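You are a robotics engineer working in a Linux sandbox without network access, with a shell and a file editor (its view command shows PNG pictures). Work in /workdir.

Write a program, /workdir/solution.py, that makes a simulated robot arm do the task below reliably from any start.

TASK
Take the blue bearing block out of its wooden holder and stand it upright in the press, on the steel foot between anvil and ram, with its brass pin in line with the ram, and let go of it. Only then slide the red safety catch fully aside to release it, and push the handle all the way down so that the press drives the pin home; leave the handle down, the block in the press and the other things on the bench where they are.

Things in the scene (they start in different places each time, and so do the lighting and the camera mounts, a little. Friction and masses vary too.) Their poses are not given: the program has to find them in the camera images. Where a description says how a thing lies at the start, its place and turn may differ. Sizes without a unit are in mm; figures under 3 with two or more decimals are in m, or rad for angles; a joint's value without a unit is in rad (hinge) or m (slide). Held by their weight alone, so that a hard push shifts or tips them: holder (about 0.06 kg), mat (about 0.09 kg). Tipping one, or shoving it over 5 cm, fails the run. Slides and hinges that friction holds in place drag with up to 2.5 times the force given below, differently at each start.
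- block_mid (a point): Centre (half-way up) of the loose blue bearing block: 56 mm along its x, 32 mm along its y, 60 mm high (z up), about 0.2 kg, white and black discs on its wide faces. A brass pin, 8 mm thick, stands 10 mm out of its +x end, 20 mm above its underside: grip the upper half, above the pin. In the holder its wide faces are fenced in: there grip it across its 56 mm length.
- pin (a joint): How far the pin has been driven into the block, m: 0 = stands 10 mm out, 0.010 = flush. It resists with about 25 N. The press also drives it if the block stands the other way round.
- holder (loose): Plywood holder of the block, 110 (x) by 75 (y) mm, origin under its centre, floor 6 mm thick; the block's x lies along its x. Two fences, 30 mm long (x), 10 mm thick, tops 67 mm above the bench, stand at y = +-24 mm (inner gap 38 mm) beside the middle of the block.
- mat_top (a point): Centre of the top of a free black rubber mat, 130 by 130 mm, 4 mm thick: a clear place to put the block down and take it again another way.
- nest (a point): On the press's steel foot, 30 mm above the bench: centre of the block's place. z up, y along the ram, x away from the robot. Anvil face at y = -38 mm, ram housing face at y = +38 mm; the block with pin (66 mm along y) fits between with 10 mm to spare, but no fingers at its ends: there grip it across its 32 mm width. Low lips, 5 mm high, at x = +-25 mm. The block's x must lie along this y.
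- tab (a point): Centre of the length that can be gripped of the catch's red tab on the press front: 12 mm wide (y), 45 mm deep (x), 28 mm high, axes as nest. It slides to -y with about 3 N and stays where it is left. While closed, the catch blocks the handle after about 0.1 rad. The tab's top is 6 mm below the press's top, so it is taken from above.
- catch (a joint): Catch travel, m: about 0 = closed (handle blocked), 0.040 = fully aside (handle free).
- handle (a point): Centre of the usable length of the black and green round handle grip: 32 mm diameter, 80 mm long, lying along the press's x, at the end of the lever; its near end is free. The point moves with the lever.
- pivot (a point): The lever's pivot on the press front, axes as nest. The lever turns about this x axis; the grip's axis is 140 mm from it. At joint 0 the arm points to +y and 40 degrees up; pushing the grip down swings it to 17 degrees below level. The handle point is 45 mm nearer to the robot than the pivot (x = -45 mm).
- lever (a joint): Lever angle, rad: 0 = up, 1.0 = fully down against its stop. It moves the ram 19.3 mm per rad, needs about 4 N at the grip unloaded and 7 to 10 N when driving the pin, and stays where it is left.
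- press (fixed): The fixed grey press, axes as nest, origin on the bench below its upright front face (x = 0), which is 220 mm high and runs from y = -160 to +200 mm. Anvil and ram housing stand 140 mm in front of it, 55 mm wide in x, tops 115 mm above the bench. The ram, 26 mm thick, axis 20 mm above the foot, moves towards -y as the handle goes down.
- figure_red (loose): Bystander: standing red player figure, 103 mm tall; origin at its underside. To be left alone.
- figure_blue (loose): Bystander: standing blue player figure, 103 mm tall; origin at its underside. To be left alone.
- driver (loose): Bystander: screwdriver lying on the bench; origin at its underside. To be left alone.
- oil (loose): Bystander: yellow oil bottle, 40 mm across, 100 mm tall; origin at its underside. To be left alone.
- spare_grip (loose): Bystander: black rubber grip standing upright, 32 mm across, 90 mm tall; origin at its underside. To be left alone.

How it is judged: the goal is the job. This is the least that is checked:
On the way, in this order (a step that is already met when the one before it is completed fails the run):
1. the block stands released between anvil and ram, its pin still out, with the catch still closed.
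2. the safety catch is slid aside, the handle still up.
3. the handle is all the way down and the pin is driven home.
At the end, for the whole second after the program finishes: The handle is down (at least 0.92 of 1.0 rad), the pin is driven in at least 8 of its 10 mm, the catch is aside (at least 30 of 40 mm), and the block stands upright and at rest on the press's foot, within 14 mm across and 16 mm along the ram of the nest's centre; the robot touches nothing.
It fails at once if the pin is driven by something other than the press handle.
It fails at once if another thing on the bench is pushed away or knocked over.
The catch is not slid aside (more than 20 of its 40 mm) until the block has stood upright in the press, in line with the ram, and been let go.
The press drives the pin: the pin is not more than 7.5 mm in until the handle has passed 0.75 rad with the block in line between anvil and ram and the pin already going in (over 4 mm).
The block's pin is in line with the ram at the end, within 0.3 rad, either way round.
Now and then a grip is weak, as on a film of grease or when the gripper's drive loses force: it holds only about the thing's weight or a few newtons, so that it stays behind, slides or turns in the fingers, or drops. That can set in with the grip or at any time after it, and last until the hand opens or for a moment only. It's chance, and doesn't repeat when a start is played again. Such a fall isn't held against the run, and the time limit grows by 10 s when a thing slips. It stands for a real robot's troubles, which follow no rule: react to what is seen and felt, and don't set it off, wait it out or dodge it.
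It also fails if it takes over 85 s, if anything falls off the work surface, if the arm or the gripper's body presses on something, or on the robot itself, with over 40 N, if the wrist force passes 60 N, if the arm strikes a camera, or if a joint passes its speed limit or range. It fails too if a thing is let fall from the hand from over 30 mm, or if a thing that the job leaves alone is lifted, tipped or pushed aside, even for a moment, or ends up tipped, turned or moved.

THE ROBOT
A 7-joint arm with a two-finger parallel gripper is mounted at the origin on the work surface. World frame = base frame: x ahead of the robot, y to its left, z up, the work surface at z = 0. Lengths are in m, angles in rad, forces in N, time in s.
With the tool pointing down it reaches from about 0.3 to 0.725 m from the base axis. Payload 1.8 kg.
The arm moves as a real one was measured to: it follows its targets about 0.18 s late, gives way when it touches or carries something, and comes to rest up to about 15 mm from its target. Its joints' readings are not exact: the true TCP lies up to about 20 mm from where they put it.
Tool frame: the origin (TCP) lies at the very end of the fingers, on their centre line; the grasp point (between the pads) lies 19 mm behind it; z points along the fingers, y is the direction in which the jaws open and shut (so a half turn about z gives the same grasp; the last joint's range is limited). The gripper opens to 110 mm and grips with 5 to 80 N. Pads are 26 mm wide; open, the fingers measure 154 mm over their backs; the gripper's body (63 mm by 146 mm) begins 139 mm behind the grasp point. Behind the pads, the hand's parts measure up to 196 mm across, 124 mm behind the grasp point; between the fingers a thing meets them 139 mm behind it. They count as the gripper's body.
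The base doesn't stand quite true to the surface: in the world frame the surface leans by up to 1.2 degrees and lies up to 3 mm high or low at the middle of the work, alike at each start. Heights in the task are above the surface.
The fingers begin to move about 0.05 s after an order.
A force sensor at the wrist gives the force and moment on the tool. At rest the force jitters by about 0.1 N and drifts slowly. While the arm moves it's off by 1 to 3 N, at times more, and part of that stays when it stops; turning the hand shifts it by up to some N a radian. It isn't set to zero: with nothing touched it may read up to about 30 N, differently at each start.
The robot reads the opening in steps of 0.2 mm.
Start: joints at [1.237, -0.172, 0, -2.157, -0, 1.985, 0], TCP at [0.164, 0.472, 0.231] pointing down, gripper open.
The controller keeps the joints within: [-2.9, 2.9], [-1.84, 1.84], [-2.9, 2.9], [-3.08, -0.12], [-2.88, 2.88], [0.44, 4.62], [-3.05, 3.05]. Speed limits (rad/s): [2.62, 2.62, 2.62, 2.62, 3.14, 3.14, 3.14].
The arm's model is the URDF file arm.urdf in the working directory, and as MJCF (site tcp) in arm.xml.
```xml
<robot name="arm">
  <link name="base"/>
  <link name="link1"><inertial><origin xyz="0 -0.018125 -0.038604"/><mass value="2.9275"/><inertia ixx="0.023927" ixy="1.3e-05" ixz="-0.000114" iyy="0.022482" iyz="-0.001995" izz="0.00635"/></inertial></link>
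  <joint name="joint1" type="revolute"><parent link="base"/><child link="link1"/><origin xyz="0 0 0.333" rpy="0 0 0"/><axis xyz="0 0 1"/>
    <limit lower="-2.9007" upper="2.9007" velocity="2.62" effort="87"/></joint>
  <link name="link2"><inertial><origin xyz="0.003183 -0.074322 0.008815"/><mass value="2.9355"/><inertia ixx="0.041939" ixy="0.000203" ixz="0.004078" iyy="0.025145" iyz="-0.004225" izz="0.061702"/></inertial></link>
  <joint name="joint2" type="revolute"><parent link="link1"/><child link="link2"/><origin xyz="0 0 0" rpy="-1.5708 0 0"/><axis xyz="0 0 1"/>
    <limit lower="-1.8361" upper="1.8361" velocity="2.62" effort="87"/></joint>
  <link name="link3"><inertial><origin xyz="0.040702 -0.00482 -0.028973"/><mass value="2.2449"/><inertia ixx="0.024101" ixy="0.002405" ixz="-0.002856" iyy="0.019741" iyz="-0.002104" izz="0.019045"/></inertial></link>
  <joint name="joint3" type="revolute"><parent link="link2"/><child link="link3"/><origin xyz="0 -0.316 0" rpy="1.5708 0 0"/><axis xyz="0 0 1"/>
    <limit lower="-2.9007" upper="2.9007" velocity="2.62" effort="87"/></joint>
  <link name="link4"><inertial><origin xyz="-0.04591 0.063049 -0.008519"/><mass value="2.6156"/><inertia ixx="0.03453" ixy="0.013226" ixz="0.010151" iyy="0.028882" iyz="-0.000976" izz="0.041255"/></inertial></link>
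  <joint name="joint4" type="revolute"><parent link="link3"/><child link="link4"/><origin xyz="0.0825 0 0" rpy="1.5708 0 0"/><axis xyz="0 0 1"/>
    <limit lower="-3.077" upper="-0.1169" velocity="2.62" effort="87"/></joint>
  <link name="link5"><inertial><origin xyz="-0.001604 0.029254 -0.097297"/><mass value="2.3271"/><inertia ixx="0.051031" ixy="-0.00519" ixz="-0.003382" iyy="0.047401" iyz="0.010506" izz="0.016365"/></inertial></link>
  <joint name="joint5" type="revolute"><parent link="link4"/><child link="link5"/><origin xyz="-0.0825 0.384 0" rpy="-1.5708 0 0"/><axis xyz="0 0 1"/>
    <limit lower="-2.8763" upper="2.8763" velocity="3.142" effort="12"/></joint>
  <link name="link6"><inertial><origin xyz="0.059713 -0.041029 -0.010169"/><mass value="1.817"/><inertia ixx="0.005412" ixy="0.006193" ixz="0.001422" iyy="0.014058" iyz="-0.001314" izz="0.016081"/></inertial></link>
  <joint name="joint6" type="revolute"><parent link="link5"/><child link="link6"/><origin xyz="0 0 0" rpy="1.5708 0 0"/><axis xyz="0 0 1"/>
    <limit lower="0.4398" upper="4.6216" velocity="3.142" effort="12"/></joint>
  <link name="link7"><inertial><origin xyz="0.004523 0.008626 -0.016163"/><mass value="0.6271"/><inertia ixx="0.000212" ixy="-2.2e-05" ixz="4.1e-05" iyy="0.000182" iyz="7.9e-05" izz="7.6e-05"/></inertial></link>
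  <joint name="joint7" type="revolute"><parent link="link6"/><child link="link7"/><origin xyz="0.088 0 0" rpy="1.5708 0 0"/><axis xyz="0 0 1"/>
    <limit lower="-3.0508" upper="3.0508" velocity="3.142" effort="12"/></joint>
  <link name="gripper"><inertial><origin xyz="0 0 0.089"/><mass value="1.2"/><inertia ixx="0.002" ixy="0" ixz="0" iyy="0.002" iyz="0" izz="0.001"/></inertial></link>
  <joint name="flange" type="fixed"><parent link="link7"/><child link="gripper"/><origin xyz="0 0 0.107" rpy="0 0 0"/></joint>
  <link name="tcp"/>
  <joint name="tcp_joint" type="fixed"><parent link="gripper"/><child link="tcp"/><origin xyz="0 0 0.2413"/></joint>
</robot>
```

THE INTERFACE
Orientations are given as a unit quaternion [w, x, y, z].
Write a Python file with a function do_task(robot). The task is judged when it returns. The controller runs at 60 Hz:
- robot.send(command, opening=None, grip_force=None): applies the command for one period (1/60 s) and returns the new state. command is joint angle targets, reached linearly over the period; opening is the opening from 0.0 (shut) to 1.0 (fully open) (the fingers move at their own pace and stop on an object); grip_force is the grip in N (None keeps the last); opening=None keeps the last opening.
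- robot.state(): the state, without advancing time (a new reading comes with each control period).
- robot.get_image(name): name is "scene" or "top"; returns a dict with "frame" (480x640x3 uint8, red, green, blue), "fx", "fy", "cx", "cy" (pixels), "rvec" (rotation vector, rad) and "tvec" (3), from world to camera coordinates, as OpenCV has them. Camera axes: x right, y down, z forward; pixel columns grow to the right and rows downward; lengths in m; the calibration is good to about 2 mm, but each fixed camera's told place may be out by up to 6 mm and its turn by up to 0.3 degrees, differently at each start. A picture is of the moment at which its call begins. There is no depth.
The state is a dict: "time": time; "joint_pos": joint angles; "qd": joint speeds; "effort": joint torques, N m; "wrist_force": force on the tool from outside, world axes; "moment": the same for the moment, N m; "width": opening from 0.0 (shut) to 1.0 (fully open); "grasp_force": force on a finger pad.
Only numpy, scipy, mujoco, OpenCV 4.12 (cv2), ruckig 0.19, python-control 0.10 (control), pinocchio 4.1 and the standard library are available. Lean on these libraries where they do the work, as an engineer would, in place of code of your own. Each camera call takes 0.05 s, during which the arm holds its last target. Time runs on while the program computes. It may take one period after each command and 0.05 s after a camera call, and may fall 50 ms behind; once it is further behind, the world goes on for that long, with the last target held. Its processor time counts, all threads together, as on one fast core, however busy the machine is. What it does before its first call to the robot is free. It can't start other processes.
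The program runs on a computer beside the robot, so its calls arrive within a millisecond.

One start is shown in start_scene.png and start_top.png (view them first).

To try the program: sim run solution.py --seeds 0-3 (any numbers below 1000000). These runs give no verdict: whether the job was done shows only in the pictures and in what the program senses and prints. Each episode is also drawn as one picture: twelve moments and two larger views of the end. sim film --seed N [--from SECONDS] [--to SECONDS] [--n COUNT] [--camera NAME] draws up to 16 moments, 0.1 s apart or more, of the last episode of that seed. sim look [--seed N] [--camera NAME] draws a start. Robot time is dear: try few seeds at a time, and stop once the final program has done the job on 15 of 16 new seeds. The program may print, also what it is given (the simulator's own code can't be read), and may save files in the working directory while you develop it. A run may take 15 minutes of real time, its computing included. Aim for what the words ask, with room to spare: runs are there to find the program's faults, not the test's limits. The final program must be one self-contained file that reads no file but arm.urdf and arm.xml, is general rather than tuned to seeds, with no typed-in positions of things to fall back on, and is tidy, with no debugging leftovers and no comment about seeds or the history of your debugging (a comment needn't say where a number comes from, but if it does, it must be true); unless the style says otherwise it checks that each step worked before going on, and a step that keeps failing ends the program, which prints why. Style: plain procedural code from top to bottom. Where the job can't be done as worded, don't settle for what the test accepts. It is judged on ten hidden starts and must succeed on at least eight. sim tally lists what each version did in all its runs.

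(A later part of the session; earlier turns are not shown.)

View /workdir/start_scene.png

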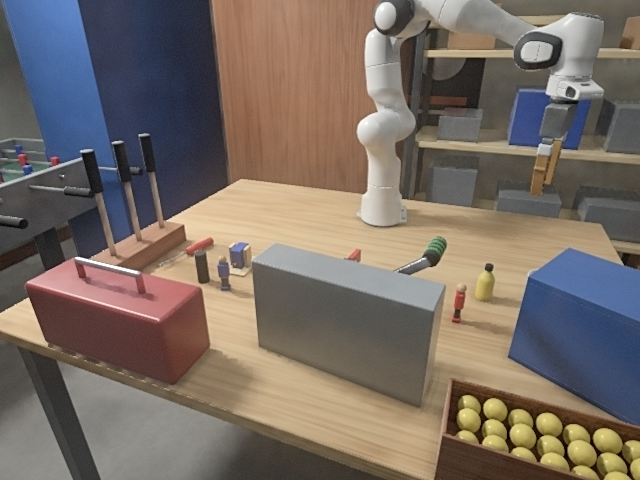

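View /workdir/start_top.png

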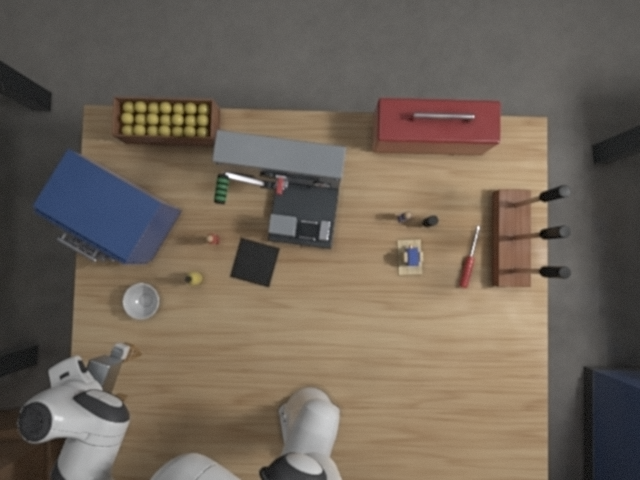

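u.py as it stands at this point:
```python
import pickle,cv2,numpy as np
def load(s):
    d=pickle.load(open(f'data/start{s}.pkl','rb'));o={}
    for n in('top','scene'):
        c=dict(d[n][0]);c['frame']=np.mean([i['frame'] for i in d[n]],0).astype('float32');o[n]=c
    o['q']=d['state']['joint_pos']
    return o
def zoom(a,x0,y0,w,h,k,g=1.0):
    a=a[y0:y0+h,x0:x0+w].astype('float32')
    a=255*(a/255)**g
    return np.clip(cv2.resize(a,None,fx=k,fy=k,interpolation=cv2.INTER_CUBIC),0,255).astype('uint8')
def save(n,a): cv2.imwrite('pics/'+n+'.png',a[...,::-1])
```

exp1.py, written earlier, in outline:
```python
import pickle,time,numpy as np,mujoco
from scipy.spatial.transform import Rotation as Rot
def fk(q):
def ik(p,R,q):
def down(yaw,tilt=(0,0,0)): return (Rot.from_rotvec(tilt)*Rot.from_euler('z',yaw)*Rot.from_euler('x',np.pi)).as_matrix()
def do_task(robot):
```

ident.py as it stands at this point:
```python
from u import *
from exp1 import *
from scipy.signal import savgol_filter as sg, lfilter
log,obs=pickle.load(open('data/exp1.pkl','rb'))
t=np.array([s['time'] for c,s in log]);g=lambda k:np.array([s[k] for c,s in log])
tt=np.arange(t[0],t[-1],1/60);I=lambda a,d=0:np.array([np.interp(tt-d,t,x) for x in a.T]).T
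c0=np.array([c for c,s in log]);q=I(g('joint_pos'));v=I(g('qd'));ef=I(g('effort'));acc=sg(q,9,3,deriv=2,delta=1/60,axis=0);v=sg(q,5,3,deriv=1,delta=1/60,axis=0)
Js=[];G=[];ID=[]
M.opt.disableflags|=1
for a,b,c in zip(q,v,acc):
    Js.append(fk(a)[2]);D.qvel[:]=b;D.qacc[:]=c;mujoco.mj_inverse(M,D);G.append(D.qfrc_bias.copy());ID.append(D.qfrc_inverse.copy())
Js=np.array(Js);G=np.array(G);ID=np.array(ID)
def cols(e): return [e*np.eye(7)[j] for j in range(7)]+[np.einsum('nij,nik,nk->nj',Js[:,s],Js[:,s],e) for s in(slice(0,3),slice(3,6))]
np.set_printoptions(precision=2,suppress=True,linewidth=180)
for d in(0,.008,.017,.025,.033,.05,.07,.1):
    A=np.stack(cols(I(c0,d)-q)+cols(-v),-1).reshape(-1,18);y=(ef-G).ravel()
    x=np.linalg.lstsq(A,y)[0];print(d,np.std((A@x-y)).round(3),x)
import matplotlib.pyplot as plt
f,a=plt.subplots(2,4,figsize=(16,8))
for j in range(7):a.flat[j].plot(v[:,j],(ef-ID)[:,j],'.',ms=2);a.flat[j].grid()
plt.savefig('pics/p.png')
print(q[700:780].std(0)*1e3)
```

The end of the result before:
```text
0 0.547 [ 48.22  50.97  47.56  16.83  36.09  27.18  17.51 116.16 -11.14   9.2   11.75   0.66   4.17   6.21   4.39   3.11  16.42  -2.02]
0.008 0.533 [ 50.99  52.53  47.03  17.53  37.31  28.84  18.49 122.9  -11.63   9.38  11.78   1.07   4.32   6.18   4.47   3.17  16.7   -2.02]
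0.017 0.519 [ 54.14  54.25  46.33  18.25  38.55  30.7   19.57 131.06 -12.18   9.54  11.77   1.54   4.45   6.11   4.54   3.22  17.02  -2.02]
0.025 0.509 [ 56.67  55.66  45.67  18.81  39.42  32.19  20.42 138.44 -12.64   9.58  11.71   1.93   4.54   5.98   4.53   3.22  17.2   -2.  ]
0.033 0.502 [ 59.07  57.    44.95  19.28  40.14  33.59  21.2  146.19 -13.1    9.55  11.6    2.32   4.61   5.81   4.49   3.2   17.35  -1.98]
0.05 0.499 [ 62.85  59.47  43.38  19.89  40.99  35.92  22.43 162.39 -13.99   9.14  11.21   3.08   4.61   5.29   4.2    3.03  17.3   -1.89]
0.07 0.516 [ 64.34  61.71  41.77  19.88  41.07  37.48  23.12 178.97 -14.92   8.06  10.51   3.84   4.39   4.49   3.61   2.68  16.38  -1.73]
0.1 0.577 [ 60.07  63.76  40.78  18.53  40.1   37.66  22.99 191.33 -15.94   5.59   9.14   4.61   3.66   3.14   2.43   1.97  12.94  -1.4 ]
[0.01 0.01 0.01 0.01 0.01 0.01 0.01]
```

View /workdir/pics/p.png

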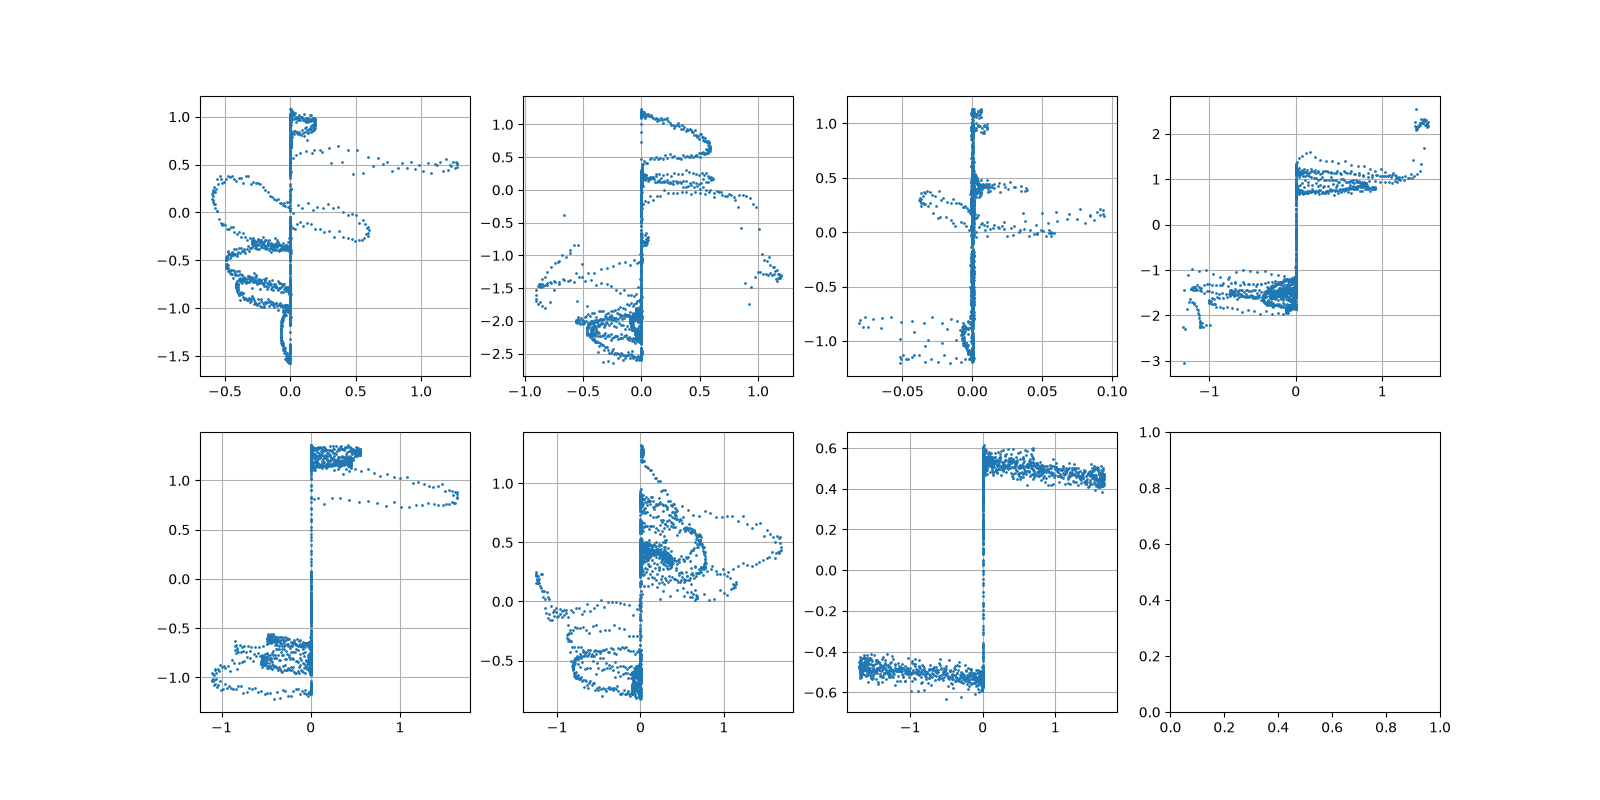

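```bash
cd /workdir; cat > surro.py <<'E'
import numpy as np,mujoco,pickle,collections
X0=np.array([40,30,50,25,35,25,10, 4,6,5,5,3,2,1, 750,15,37,2, .8,1.2,.7,1.3,1,.5,.52, .03,.02])
class Arm:
    def __init__(s,x,q):
        s.x=x;s.M=mujoco.MjModel.from_xml_path('arm.xml');s.M.opt.timestep=1/480;s.M.opt.gravity[:]=0;s.M.dof_frictionloss[:]=x[18:25]
        s.M.dof_solimp[:,:2]=.999;s.M.dof_solref[:,0]=.005
        s.D=mujoco.MjData(s.M);s.D.qpos[:]=q;mujoco.mj_forward(s.M,s.D);s.c=q.copy();s.h=collections.deque([q.copy()]*100,100);s.f=q.copy();s.J=np.zeros((6,7));s.F=np.zeros(3)
    def step(s,c):
        x=s.x;K=np.repeat(x[14:16],3);B=np.repeat(x[16:18],3);d=x[25]*480;k=int(d);a=d-k;J=s.J
        mujoco.mj_jacSite(s.M,s.D,J[:3],J[3:],0);KK=np.diag(x[:7])+J.T*K@J;BB=np.diag(x[7:14])+J.T*B@J
        for i in range(8):
            s.h.appendleft(s.c+(c-s.c)*(i+1)/8);s.f+=(s.h[k]*(1-a)+s.h[k+1]*a-s.f)*(1-np.exp(-1/480/x[26]))
            s.D.qfrc_applied[:]=KK@(s.f-s.D.qpos)-BB@s.D.qvel+s.D.qfrc_bias+J[:3].T@s.F;mujoco.mj_step(s.M,s.D)
        s.c=c.copy();return s.D.qpos.copy()
if __name__=='__main__':
    from scipy.optimize import least_squares
    log,_=pickle.load(open('data/exp1.pkl','rb'));log=[l for l in log if l[1]['time']<20]
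    def res(z):
        A=Arm(X0*np.exp(z),log[0][1]['joint_pos']);t=log[0][1]['time']-1/60;r=[]
        for c,s in log:
            for _ in range(round((s['time']-t)*60)-1):A.step(A.c)
            t=s['time'];r.append(A.step(c)-s['joint_pos'])
        return np.r_[np.ravel(r),z*.03]
    print(res(X0*0).std());r=least_squares(res,X0*0+1e-9,jac=lambda z:(lambda r0:np.array([(res(z+e*.02)-r0)/.02 for e in np.eye(len(z))]).T)(res(z)),max_nfev=12)
    print(r.fun.std(),np.round(X0*np.exp(r.x),3).tolist());np.save('data/x.npy',X0*np.exp(r.x))
E
time OMP_NUM_THREADS=1 python3 surro.py
```

```text
0.01283700010043907
0.012836724970826722 [40.0, 30.0, 50.0, 25.0, 35.0, 25.0, 10.0, 4.0, 6.0, 5.0, 5.0, 3.0, 2.0, 1.0, 749.999, 15.0, 37.0, 2.0, 0.8, 1.2, 0.7, 1.3, 1.0, 0.5, 0.52, 0.03, 0.02]

real	1m3.635s
user	1m3.017s
sys	0m0.076s
```

```bash
cd /workdir; sed -i 's/X0\*0+1e-9/X0*0/' surro.py; time OMP_NUM_THREADS=1 python3 surro.py
```

```bash
cd /workdir; python3 - <<'E'
from u import *
from exp1 import fk
log,obs=pickle.load(open('data/exp1.pkl','rb'))
def rect(c,P):
    X=P@cv2.Rodrigues(c['rvec'])[0].T+c['tvec'];u=(c['fx']*X[...,0]/X[...,2]+c['cx']).astype('f4');v=(c['fx']*X[...,1]/X[...,2]+c['cy']).astype('f4')
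    return np.clip(cv2.remap(c['frame'].astype('f4'),u,v,cv2.INTER_CUBIC)/255,0,1)
import matplotlib.pyplot as plt
f,a=plt.subplots(1,3,figsize=(20,8))
for ax,(i,n) in zip(a,[(6,'scene'),(7,'scene'),(15,'top')]):
    p,R,_=fk(obs[i]['state']['joint_pos']);y,z=np.meshgrid(np.linspace(-.12,.12,480),np.linspace(-.25,.03,560))
    ax.imshow(rect(obs[i][n],p+np.stack([y*0+.013,y,z],-1)@R.T),extent=(-120,120,30,-250));ax.set_xticks(range(-120,121,20));ax.set_yticks(range(-240,21,20));ax.grid(alpha=.3)
plt.tight_layout();plt.savefig('pics/p.png')
E
```

View /workdir/pics/p.png

```text
0.01283700010043907
0.005281229351485939 [70.779, 25.244, 31.811, 98.509, 64.614, 62.448, 7.913, 8.152, 2.926, 4.792, 18.79, 6.995, 6.549, 1.155, 343.707, 8.134, 34.482, 1.009, 1.472, 1.039, 0.534, 3.652, 1.675, 0.996, 0.307, 0.04, 0.02]

real	0m51.079s
user	0m49.852s
sys	0m0.232s
```

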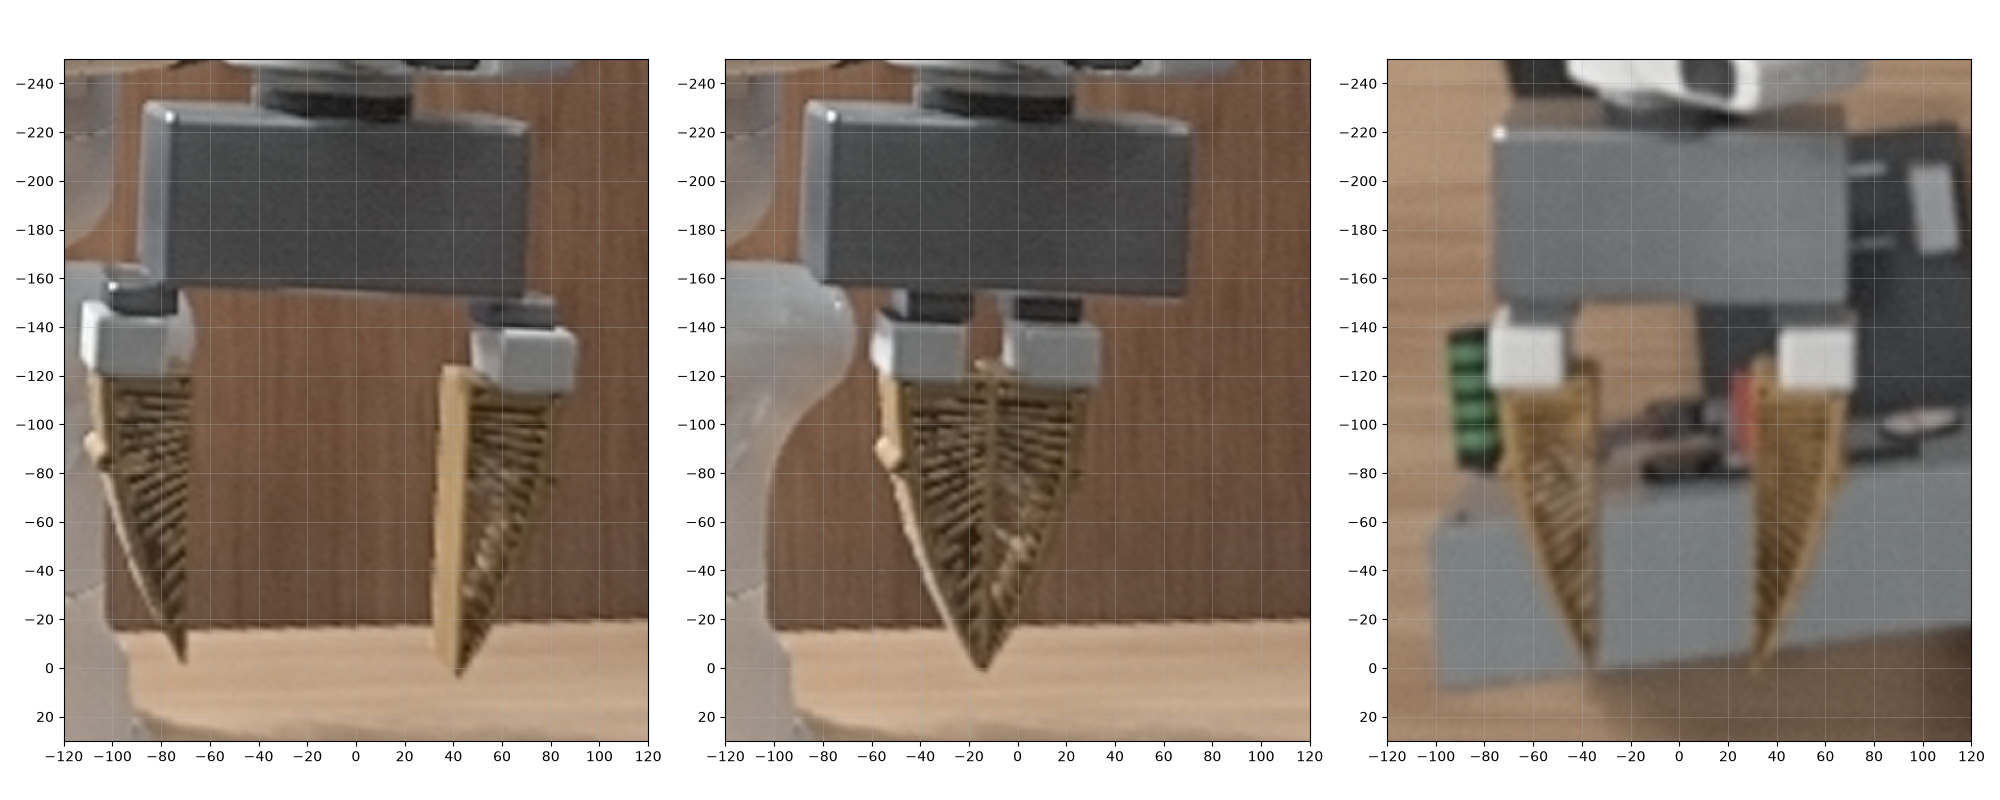

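```bash
cd /workdir; cat >> u.py <<'E'
def rect(c,P):
    X=P@cv2.Rodrigues(c['rvec'])[0].T+c['tvec'];u=(c['fx']*X[...,0]/X[...,2]+c['cx']).astype('f4');v=(c['fx']*X[...,1]/X[...,2]+c['cy']).astype('f4')
    return np.clip(cv2.remap(c['frame'].astype('f4'),u,v,cv2.INTER_CUBIC)/255,0,1)
def back(c,u,v,z):
    R=cv2.Rodrigues(c['rvec'])[0];o=-R.T@c['tvec'];d=R.T@[(u-c['cx'])/c['fx'],(v-c['cy'])/c['fx'],1];return o+d*(z-o[2])/d[2]
E
python3 - <<'E'
from u import *
d=load(0);c=d['top']
P=np.array([back(c,235+(u-2)/5,125+(v-2)/5,.22) for u,v in[(70,35),(720,100),(705,260),(52,193)]]);print(P,np.linalg.norm(P-np.roll(P,1,0),axis=1))
ey=P[3]-P[2]+P[0]-P[1];ey/=np.linalg.norm(ey);ex=np.cross(ey,[0,0,1]);o=(P[2]+P[3])/2-ey*.02;o[2]=0;R=np.c_[ex,ey,[0,0,1]]
import matplotlib.pyplot as plt
f,a=plt.subplots(2,2,figsize=(20,15));a=a.flat
for ax,z in zip(a[:3],(.03,.115,.214)):
    y,x=np.meshgrid(np.linspace(.24,-.18,600),np.linspace(.12,-.22,500))
    ax.imshow(rect(c,o+np.stack([x,y,x*0+z],-1)@R.T)**.6,extent=(240,-180,-220,120));ax.set_xticks(range(-180,241,20));ax.set_yticks(range(-220,121,20));ax.grid(alpha=.2);ax.set_title(z)
y,z=np.meshgrid(np.linspace(.24,-.05,600),np.linspace(.3,.1,500));ax=a[3]
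ax.imshow(rect(d['scene'],o+np.stack([y*0-.075,y,z],-1)@R.T)**.7,extent=(240,-50,100,300));ax.grid()
plt.tight_layout();plt.savefig('pics/p.png')
E
```

View /workdir/pics/p.png

```text
[[ 0.82350858  0.15793372  0.22      ]
 [ 0.78482493 -0.19689039  0.22      ]
 [ 0.69654894 -0.18738677  0.22      ]
 [ 0.73599914  0.16735786  0.22      ]] [0.08801544 0.35692656 0.08878608 0.35693146]
```

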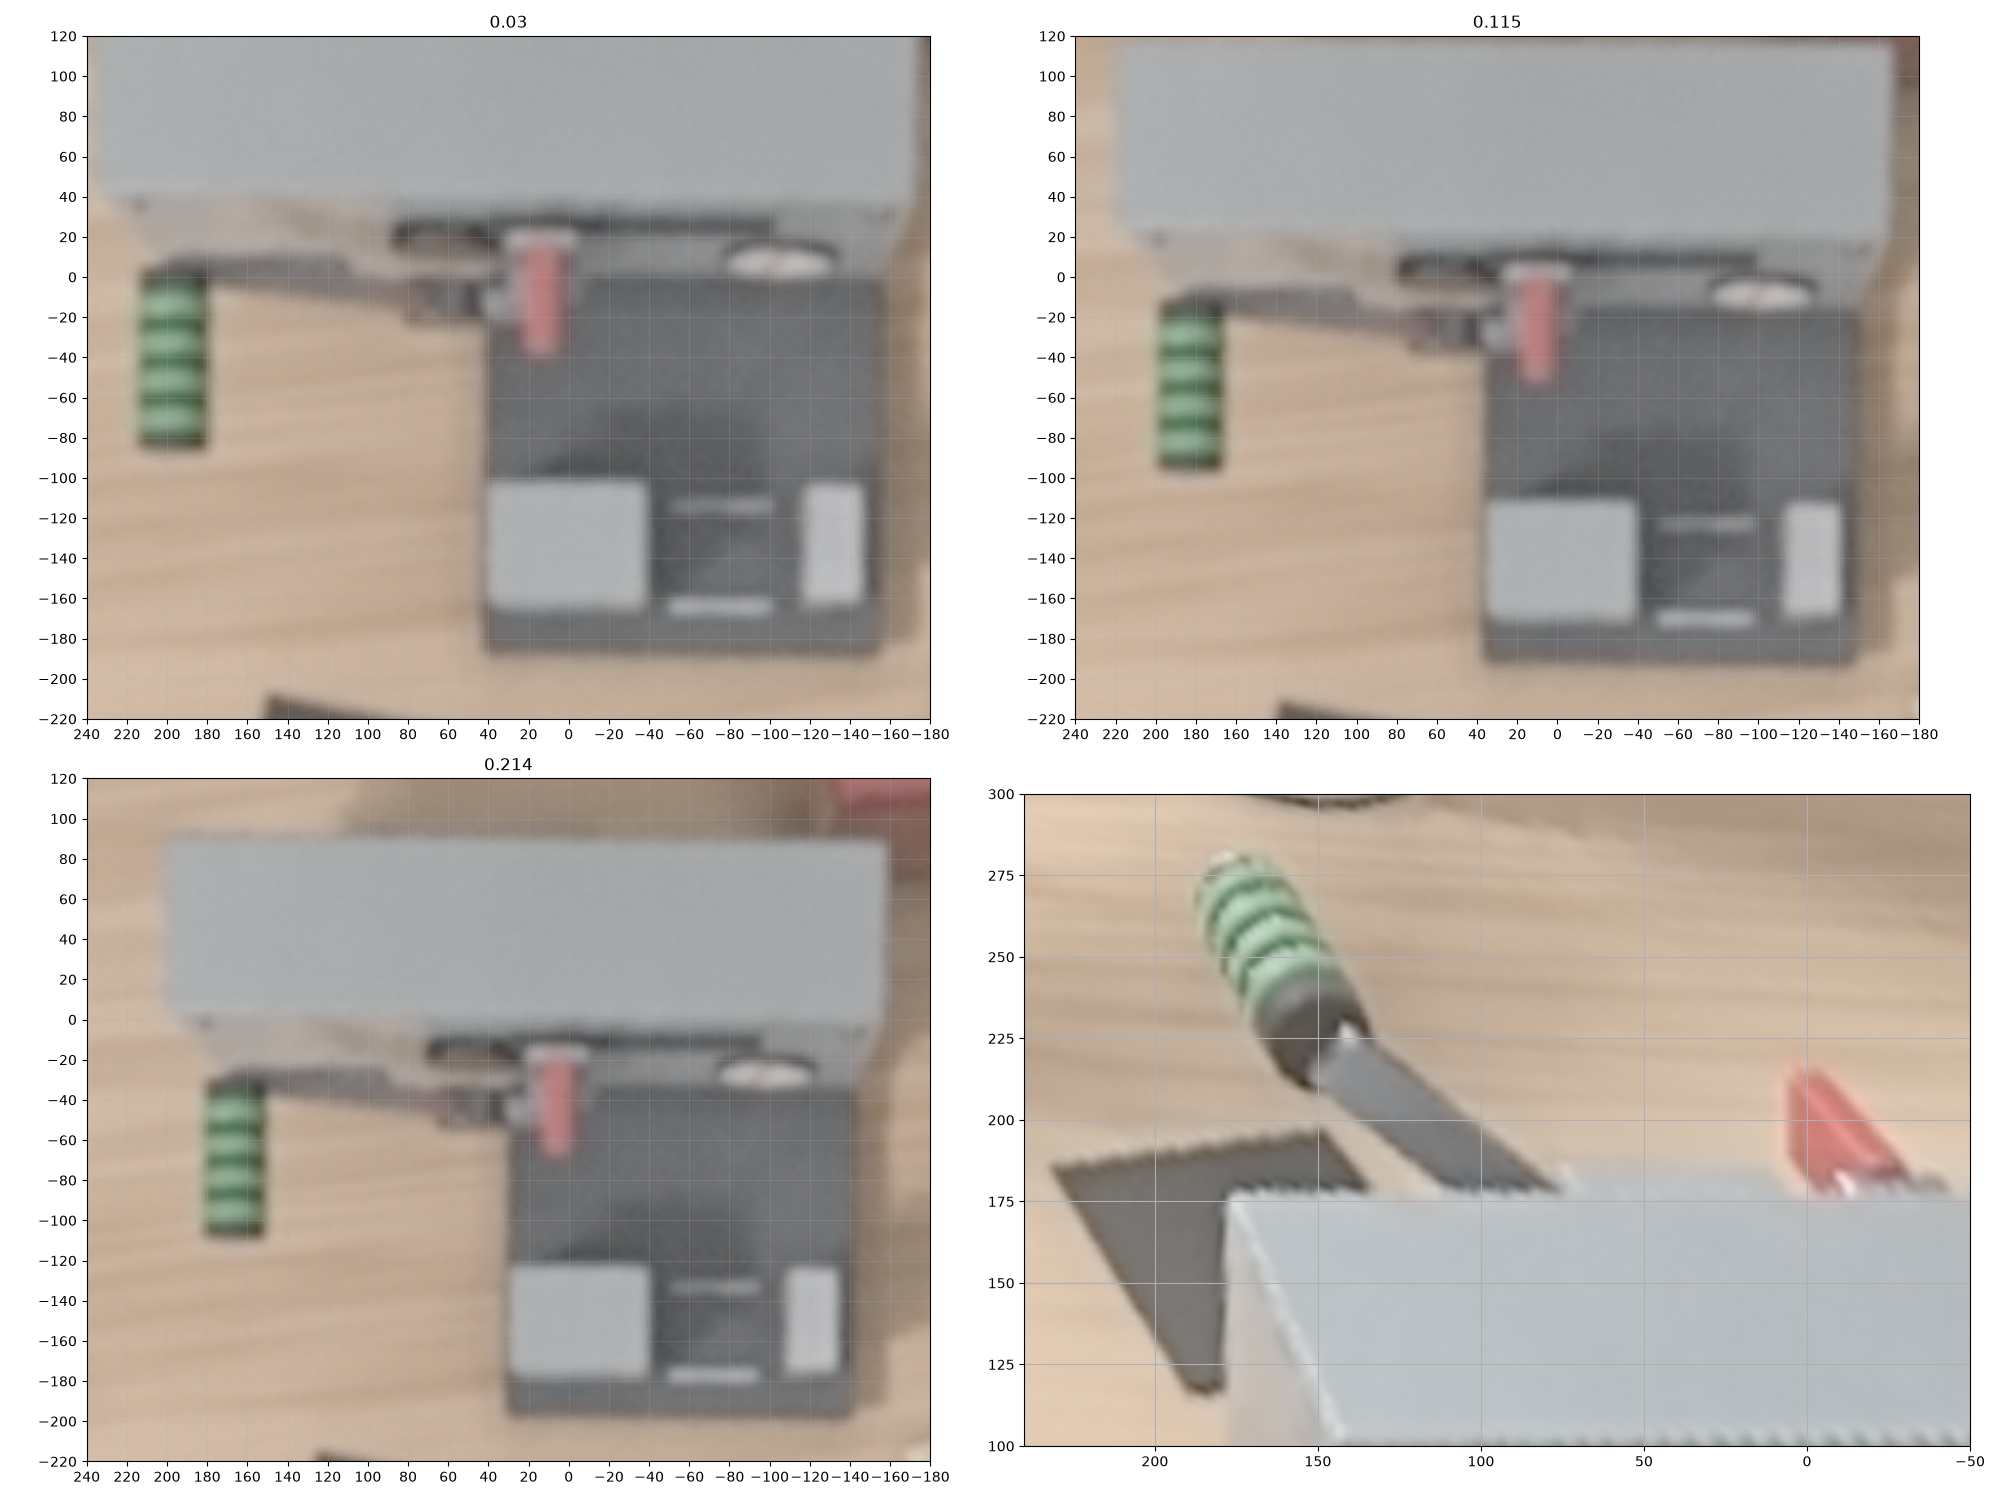

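```bash
cd /workdir; cat > vis.py <<'E'
import cv2
import mujoco
import numpy as np
from scipy.optimize import least_squares
from scipy.spatial import ConvexHull
from scipy.spatial.transform import Rotation
from scipy.special import ndtr

MM = 0.001
MODEL = mujoco.MjModel.from_xml_path("arm.xml")
DATA = mujoco.MjData(MODEL)

def pose(position=(0, 0, 0), turn=(0, 0, 0)):
    frame = np.eye(4)
    frame[:3, :3] = cv2.Rodrigues(np.array(turn, float))[0]
    frame[:3, 3] = position
    return frame

def apply(frame, points):
    return np.asarray(points) @ frame[:3, :3].T + frame[:3, 3]

def forward(joints):
    DATA.qpos[:] = joints
    mujoco.mj_kinematics(MODEL, DATA)
    frame = pose(DATA.site("tcp").xpos)
    frame[:3, :3] = DATA.site("tcp").xmat.reshape(3, 3)
    return frame

def box(xs, ys, zs):
    return MM * np.array([(x, y, z) for x in xs for y in ys for z in zs], float)

def edge_model(solids, piece):
    rows, planes = [], []
    for corners in solids:
        hull = ConvexHull(corners)
        planes.append(hull.equations)
        normals = hull.equations[:, :3]
        for i, neighbours in enumerate(hull.neighbors):
            for j in neighbours:
                if j > i and normals[i] @ normals[j] < 0.9999:
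                    a, b = corners[np.intersect1d(hull.simplices[i], hull.simplices[j])]
                    count = round(np.linalg.norm(b - a) / piece)
                    rows += [(a + (b - a) * (k + 0.5) / count, (b - a) * 0.35 / count, normals[i], normals[j])
                             for k in range(count)]
    return np.array(rows), planes

def hand_model(gap):
    profile = [(0, 0), (1.5, 0), (11, -20), (19, -40), (26, -60), (32, -80), (37, -118), (0, -118)]
    half = gap / MM / 2
    solids = [box((-31.5, 31.5), (-73, 73), (-230, -158))]
    for side in (-1, 1):
        solids.append(MM * np.array([(x, side * (half + y), z) for x in (-13, 13) for y, z in profile]))
        solids.append(box((-15, 15), (side * (half + 9), side * (half + 40)), (-143, -117)))
    return edge_model(solids, 0.02)

PRESS = edge_model([box((0, 90), (-160, 200), (0, 220)), box((-188, 0), (-153, 42), (0, 30)),
    box((-170, -110), (-37, 37), (30, 115)), box((-167.5, -112.5), (-143, -113), (30, 115))], 0.025)

def project(view, points):
    local = apply(view["camera"], points)
    return local[..., :2] / local[..., 2:] * (view["fx"], view["fy"]) + (view["cx"], view["cy"])

def eye(view):
    return np.linalg.inv(view["camera"])[:3, 3]

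def back_project(view, pixel, frame, height):
    to_frame = np.linalg.inv(view["camera"] @ frame)
    ray = to_frame[:3, :3] @ ((pixel[0] - view["cx"]) / view["fx"], (pixel[1] - view["cy"]) / view["fy"], 1)
    return to_frame[:3, 3] + ray * (height - to_frame[2, 3]) / ray[2]

def sample(image, pixels):
    flat = pixels.reshape(len(pixels), -1, 2).astype(np.float32)
    values = cv2.remap(image, flat, None, cv2.INTER_CUBIC, borderMode=cv2.BORDER_REPLICATE)
    return values.reshape(pixels.shape[:-1] + image.shape[2:])

def visible_edges(view, model, frame):
    rows, planes = model
    sight = apply(np.linalg.inv(frame), eye(view)) - rows[:, 0]
    front = np.einsum("nij,nj->ni", rows[:, 2:], sight) > 0
    sharp = np.sum(rows[:, 2] * rows[:, 3], axis=1) < 0.7
    seen = (front[:, 0] != front[:, 1]) | (front[:, 0] & sharp)
    for plane in planes:
        rate = sight @ plane[:, :3].T
        crossing = -(rows[:, 0] @ plane[:, :3].T + plane[:, 3] + 1e-5) / rate
        seen &= np.where(rate < 0, crossing, 0).max(axis=1) > np.where(rate > 0, crossing, 1).min(axis=1)
    points = rows[seen, 0]
    pixels = project(view, apply(frame, points))
    along = project(view, apply(frame, points + rows[seen, 1])) - pixels
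    length = np.linalg.norm(along, axis=1)
    keep = length > 1.0
    across = along[:, ::-1] * (1, -1) / length[:, None]
    return points[keep], pixels[keep], along[keep], across[keep]

def best_shift(view, model, frame, reach):
    _, pixels, _, across = visible_edges(view, model, frame)
    steps = np.arange(-reach, reach + 1)
    shifts = np.stack(np.meshgrid(steps, steps), axis=-1).reshape(-1, 2)
    spots = pixels[:, None] + shifts
    contrast = np.linalg.norm(sample(view["smooth"], spots + across[:, None])
                              - sample(view["smooth"], spots - across[:, None]), axis=2)
    score = np.mean(contrast / (contrast + 40), axis=0)
    return score.max(), shifts[score.argmax()]

def match_edges(view, model, frame, reach, shift=0):
    points, pixels, along, across = visible_edges(view, model, frame)
    pixels = pixels + shift
    steps = np.arange(-reach - 1, reach + 1.1, 0.25)
    spots = (pixels[:, None, None] + across[:, None, None] * steps[:, None, None]
             + along[:, None, None] * np.linspace(-1, 1, 5)[:, None])
    profile = sample(view["frame"], spots).mean(axis=2)
    contrast = np.linalg.norm(profile[:, 6:] - profile[:, :-6], axis=2)
    inner, steps = contrast[:, 1:-1], steps[4:-4]
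    peaks = inner * (inner >= contrast[:, 2:]) * (inner >= contrast[:, :-2])
    best = np.argmax(peaks * np.exp(-(steps / reach) ** 2), axis=1)
    strength = peaks[np.arange(len(best)), best]
    weight = strength / (strength + 20)
    return points, pixels + across * steps[best, None], across * weight[:, None]

def edge_errors(view, frame, match):
    points, pixels, across = match
    error = np.sum((project(view, apply(frame, points)) - pixels) * across, axis=1)
    return error / (1 + (error / 0.4) ** 2) ** 0.35

def mkview(c):
    v=dict(c);v['frame']=c['frame'].astype('f4');v['smooth']=cv2.GaussianBlur(v['frame'],(0,0),.8);v['camera']=pose(c['tvec'],c['rvec']);return v
def corrected(view,x):
    return dict(view,camera=pose(x[:3],x[3:])@pose(view['tvec'],view['rvec']))

def blobs(mask):
    _, _, stats, centres = cv2.connectedComponentsWithStats(mask.astype(np.uint8))
    return list(zip(stats[1:, cv2.CC_STAT_AREA], centres[1:]))

def green_blobs(view):
    red, green, blue = cv2.split(cv2.GaussianBlur(view["frame"], (0, 0), 2))
    return [c for area, c in blobs(green > 1.12 * np.maximum(red, blue) + 3) if area > 60]

def find_press(top):
    found=[]
    for pixel in green_blobs(top):
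        grip=back_project(top,pixel,np.eye(4),.24)
        for yaw in np.arange(-.6,.6,.02):
            frame=pose(grip,(0,0,yaw))@pose((.07,-.165,-.24))
            s,sh=best_shift(top,PRESS,frame,3)
            frame[:3,3]=back_project(top,project(top,frame[:3,3])+sh,np.eye(4),0)
            found.append((s,frame))
    return max(found,key=lambda f:f[0])
E
cat >> u.py <<'E'
def overlay(V,view,model,frame,size=110,k=4,center=None):
    _,px,al,_=V.visible_edges(view,model,frame);c=(px.min(0)+px.max(0))/2;x0,y0=(c-size/2).astype(int)
    im=zoom(np.pad(view['frame'],((200,200),(200,200),(0,0))),x0+200,y0+200,size,size,k,.8).copy()
    for p,a in zip(px,al):
        f=lambda p:tuple((((p-(x0,y0)+.5)*k-.5)*16).astype(int).tolist());cv2.line(im,f(p-a),f(p+a),(0,255,0),1,cv2.LINE_AA,4)
    return im
def grid(I,n):
    I=list(I)+[I[0]*0]*(-len(I)%n);return np.vstack([np.hstack(I[i:i+n]) for i in range(0,len(I),n)])
E
cat > t1.py <<'E'
from u import *
import vis as V,time
from vis import *
np.set_printoptions(precision=1,suppress=True,linewidth=180)
log,obs=pickle.load(open('data/exp1.pkl','rb'))
SIG=np.r_[[.01]*7,[.004]*3,[.003]*3,[.004]*3,[.003]*3,.05,.05,.004,.015,.015,.2]
CAM={'top':slice(7,13),'scene':slice(13,19)}
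def bundle(items):
    t=time.time()
    s,P0=find_press(mkview(obs[0]['top']))
    S=[(n,mkview(obs[0][n]),PRESS,None) for n in CAM]+[(n,mkview(obs[i][n]),hand_model(obs[i]['state']['width']*.11),obs[i]['state']['joint_pos']) for i,n in items]
    def placed(x,s): return corrected(s[1],x[CAM[s[0]]]),(P0@pose(x[19:22],x[22:25]) if s[3] is None else forward(s[3]+x[:7]))
    x=SIG*0
    for it,reach in enumerate((3,2.5,2,1.5)):
        Ms=[]
        for s in S:
            v,f=placed(x,s);sh=best_shift(v,s[2],f,16)[1] if it==0 else 0
            Ms.append(match_edges(v,s[2],f,reach,sh))
        r=least_squares(lambda x:np.concatenate([x/SIG]+[edge_errors(*placed(x,s),m)/.5 for s,m in zip(S,Ms)]),x,x_scale=SIG,max_nfev=10,method='lm' if 0 else 'trf',ftol=1e-3);x=r.x
    print(x*1e3,time.time()-t);print(np.array([edge_errors(*placed(x,s),m).std()*10 for s,m in zip(S,Ms)]))
    return x,S,placed
tops=[1,4,10,14,15]
x,S,placed=bundle([(i,'top') for i in tops]+[(i,'scene') for i in range(16)])
save('z',grid([overlay(V,placed(x,s)[0],s[2],placed(x,s)[1],*((240,2) if s[3] is None else (120,4))) for s in S[:16]],4))
for s in S[2:]:
    v,f=placed(x,s);m=match_edges(v,s[2],f,2)
    r=least_squares(lambda d:np.r_[edge_errors(v,pose(d*MM)@f,m),d/10],np.zeros(3));print(s[0],r.x)
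def rep(x):
    v=corrected(S[0][1],x[7:13])
    for q in([-.59,.25,0,-2.25,0,2.5,1],[.4,.15,0,-2.4,0,2.55,.4],[-.1,.35,0,-2,0,2.35,1.5]):
        p=forward(q+x[:7])[:3,3];print('   ',(p-forward(q)[:3,3])*1e3,project(v,p)*3)
rep(x)
for it in([1,10],[1,4,10],[4,14]):rep(bundle([(i,n) for i in it for n in CAM]+[(0,'scene'),(12,'scene')])[0])
E
OMP_NUM_THREADS=1 python3 t1.py
```

View /workdir/pics/z.png

```text
[ -6.6   1.4  11.7 -14.6  23.5   7.8 -30.5  -0.4  -2.6  -0.1   1.3  -1.9   1.7   1.5  -5.6  -0.2   0.4   0.7  -1.1  -2.2  -1.1  -2.5  -0.2  -8.5  -9. ] 1.106623888015747
[2.5 2.1 2.8 3.  2.9 2.9 3.1 2.9 3.3 3.3 3.2 3.6 3.5 3.  3.3 2.9 2.9 3.5 3.3 2.9 3.3 2.9 3.1]
top [ 0.2 -0.1  1. ]
top [-0.6 -0.2 -1.3]
top [0.4 1.1 2.5]
top [-0.6  1.1  2.1]
top [ 0.9  0.7 -6.7]
scene [ 0.3 -0.  -0.1]
scene [ 1.  -0.2 -0.7]
scene [1.8 0.5 1.4]
scene [-2.2 -1.7  0. ]
scene [-0.4 -0.1 -2.3]
scene [-3.2 -1.7 -2.7]
scene [-1.   0.4 -0.3]
scene [-8.5 -1.8 -1. ]
scene [3.1 0.4 0.5]
scene [-1.5 -0.6  0.4]
scene [-3.5  0.  -1.1]
scene [ 0.6 -1.4 -1.3]
scene [ 0.3 -0.8  1. ]
scene [0.8 1.9 1.4]
scene [-0.6  1.3  0. ]
scene [ 0.2 -1.3 -1.4]
    [-1.8  9.2 -5.6] [1206.1  800.8]
    [-8.5  2.7 -5.3] [736.  800.8]
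    [-5.   8.7 -6.1] [974.4 657.4]
[  2.6  -2.6   1.9  -3.9   1.7  -9.6 -21.2  -2.3  -0.4  -0.1   1.4  -0.3   0.1   0.7  -2.1  -0.3   0.1   2.1  -2.2  -1.   -1.8   2.7  -1.4  -9.6  -8.2] 0.4101290702819824
[2.6 1.7 2.7 3.6 2.6 3.6 2.6 3. ]
    [-2.6  5.  -0.9] [1211.5  803.1]
    [-5.6  0.4 -1. ] [738.2 800.2]
    [-4.5  3.6 -0.9] [979.7 658.2]
[ -7.4  -8.    9.7 -10.5   4.1  -2.3 -21.3  -1.5  -1.9   0.9   1.4  -1.8  -0.7   0.1  -1.4   0.7  -1.1   3.   -1.7  -2.6  -2.6   3.5  -1.5  -9.1  -7.2] 0.47386980056762695
[2.5 1.8 2.8 3.2 3.  3.3 2.7 3.5 3.1 3. ]
    [-2.5  4.6  0.1] [1210.7  801.3]
    [-5.2 -0.  -0.1] [737.4 798.5]
    [-4.1  3.2  0.2] [978.8 656.3]
[ -4.1  -2.7   4.8 -11.4  -4.    1.5 -21.3  -1.4  -1.4   0.    1.1  -1.5   0.    0.9  -3.3   0.5   1.2   3.   -2.6  -0.8  -2.2  -0.1  -0.3 -10.2  -9.7] 0.3966970443725586
[2.5 2.2 2.9 3.5 2.8 2.7 2.6 3. ]
    [-4.5  3.2 -2.8] [1212.2  804.4]
    [-5.3 -2.1 -2.7] [740.1 799.4]
    [-5.   0.5 -3. ] [981.9 658.4]
```

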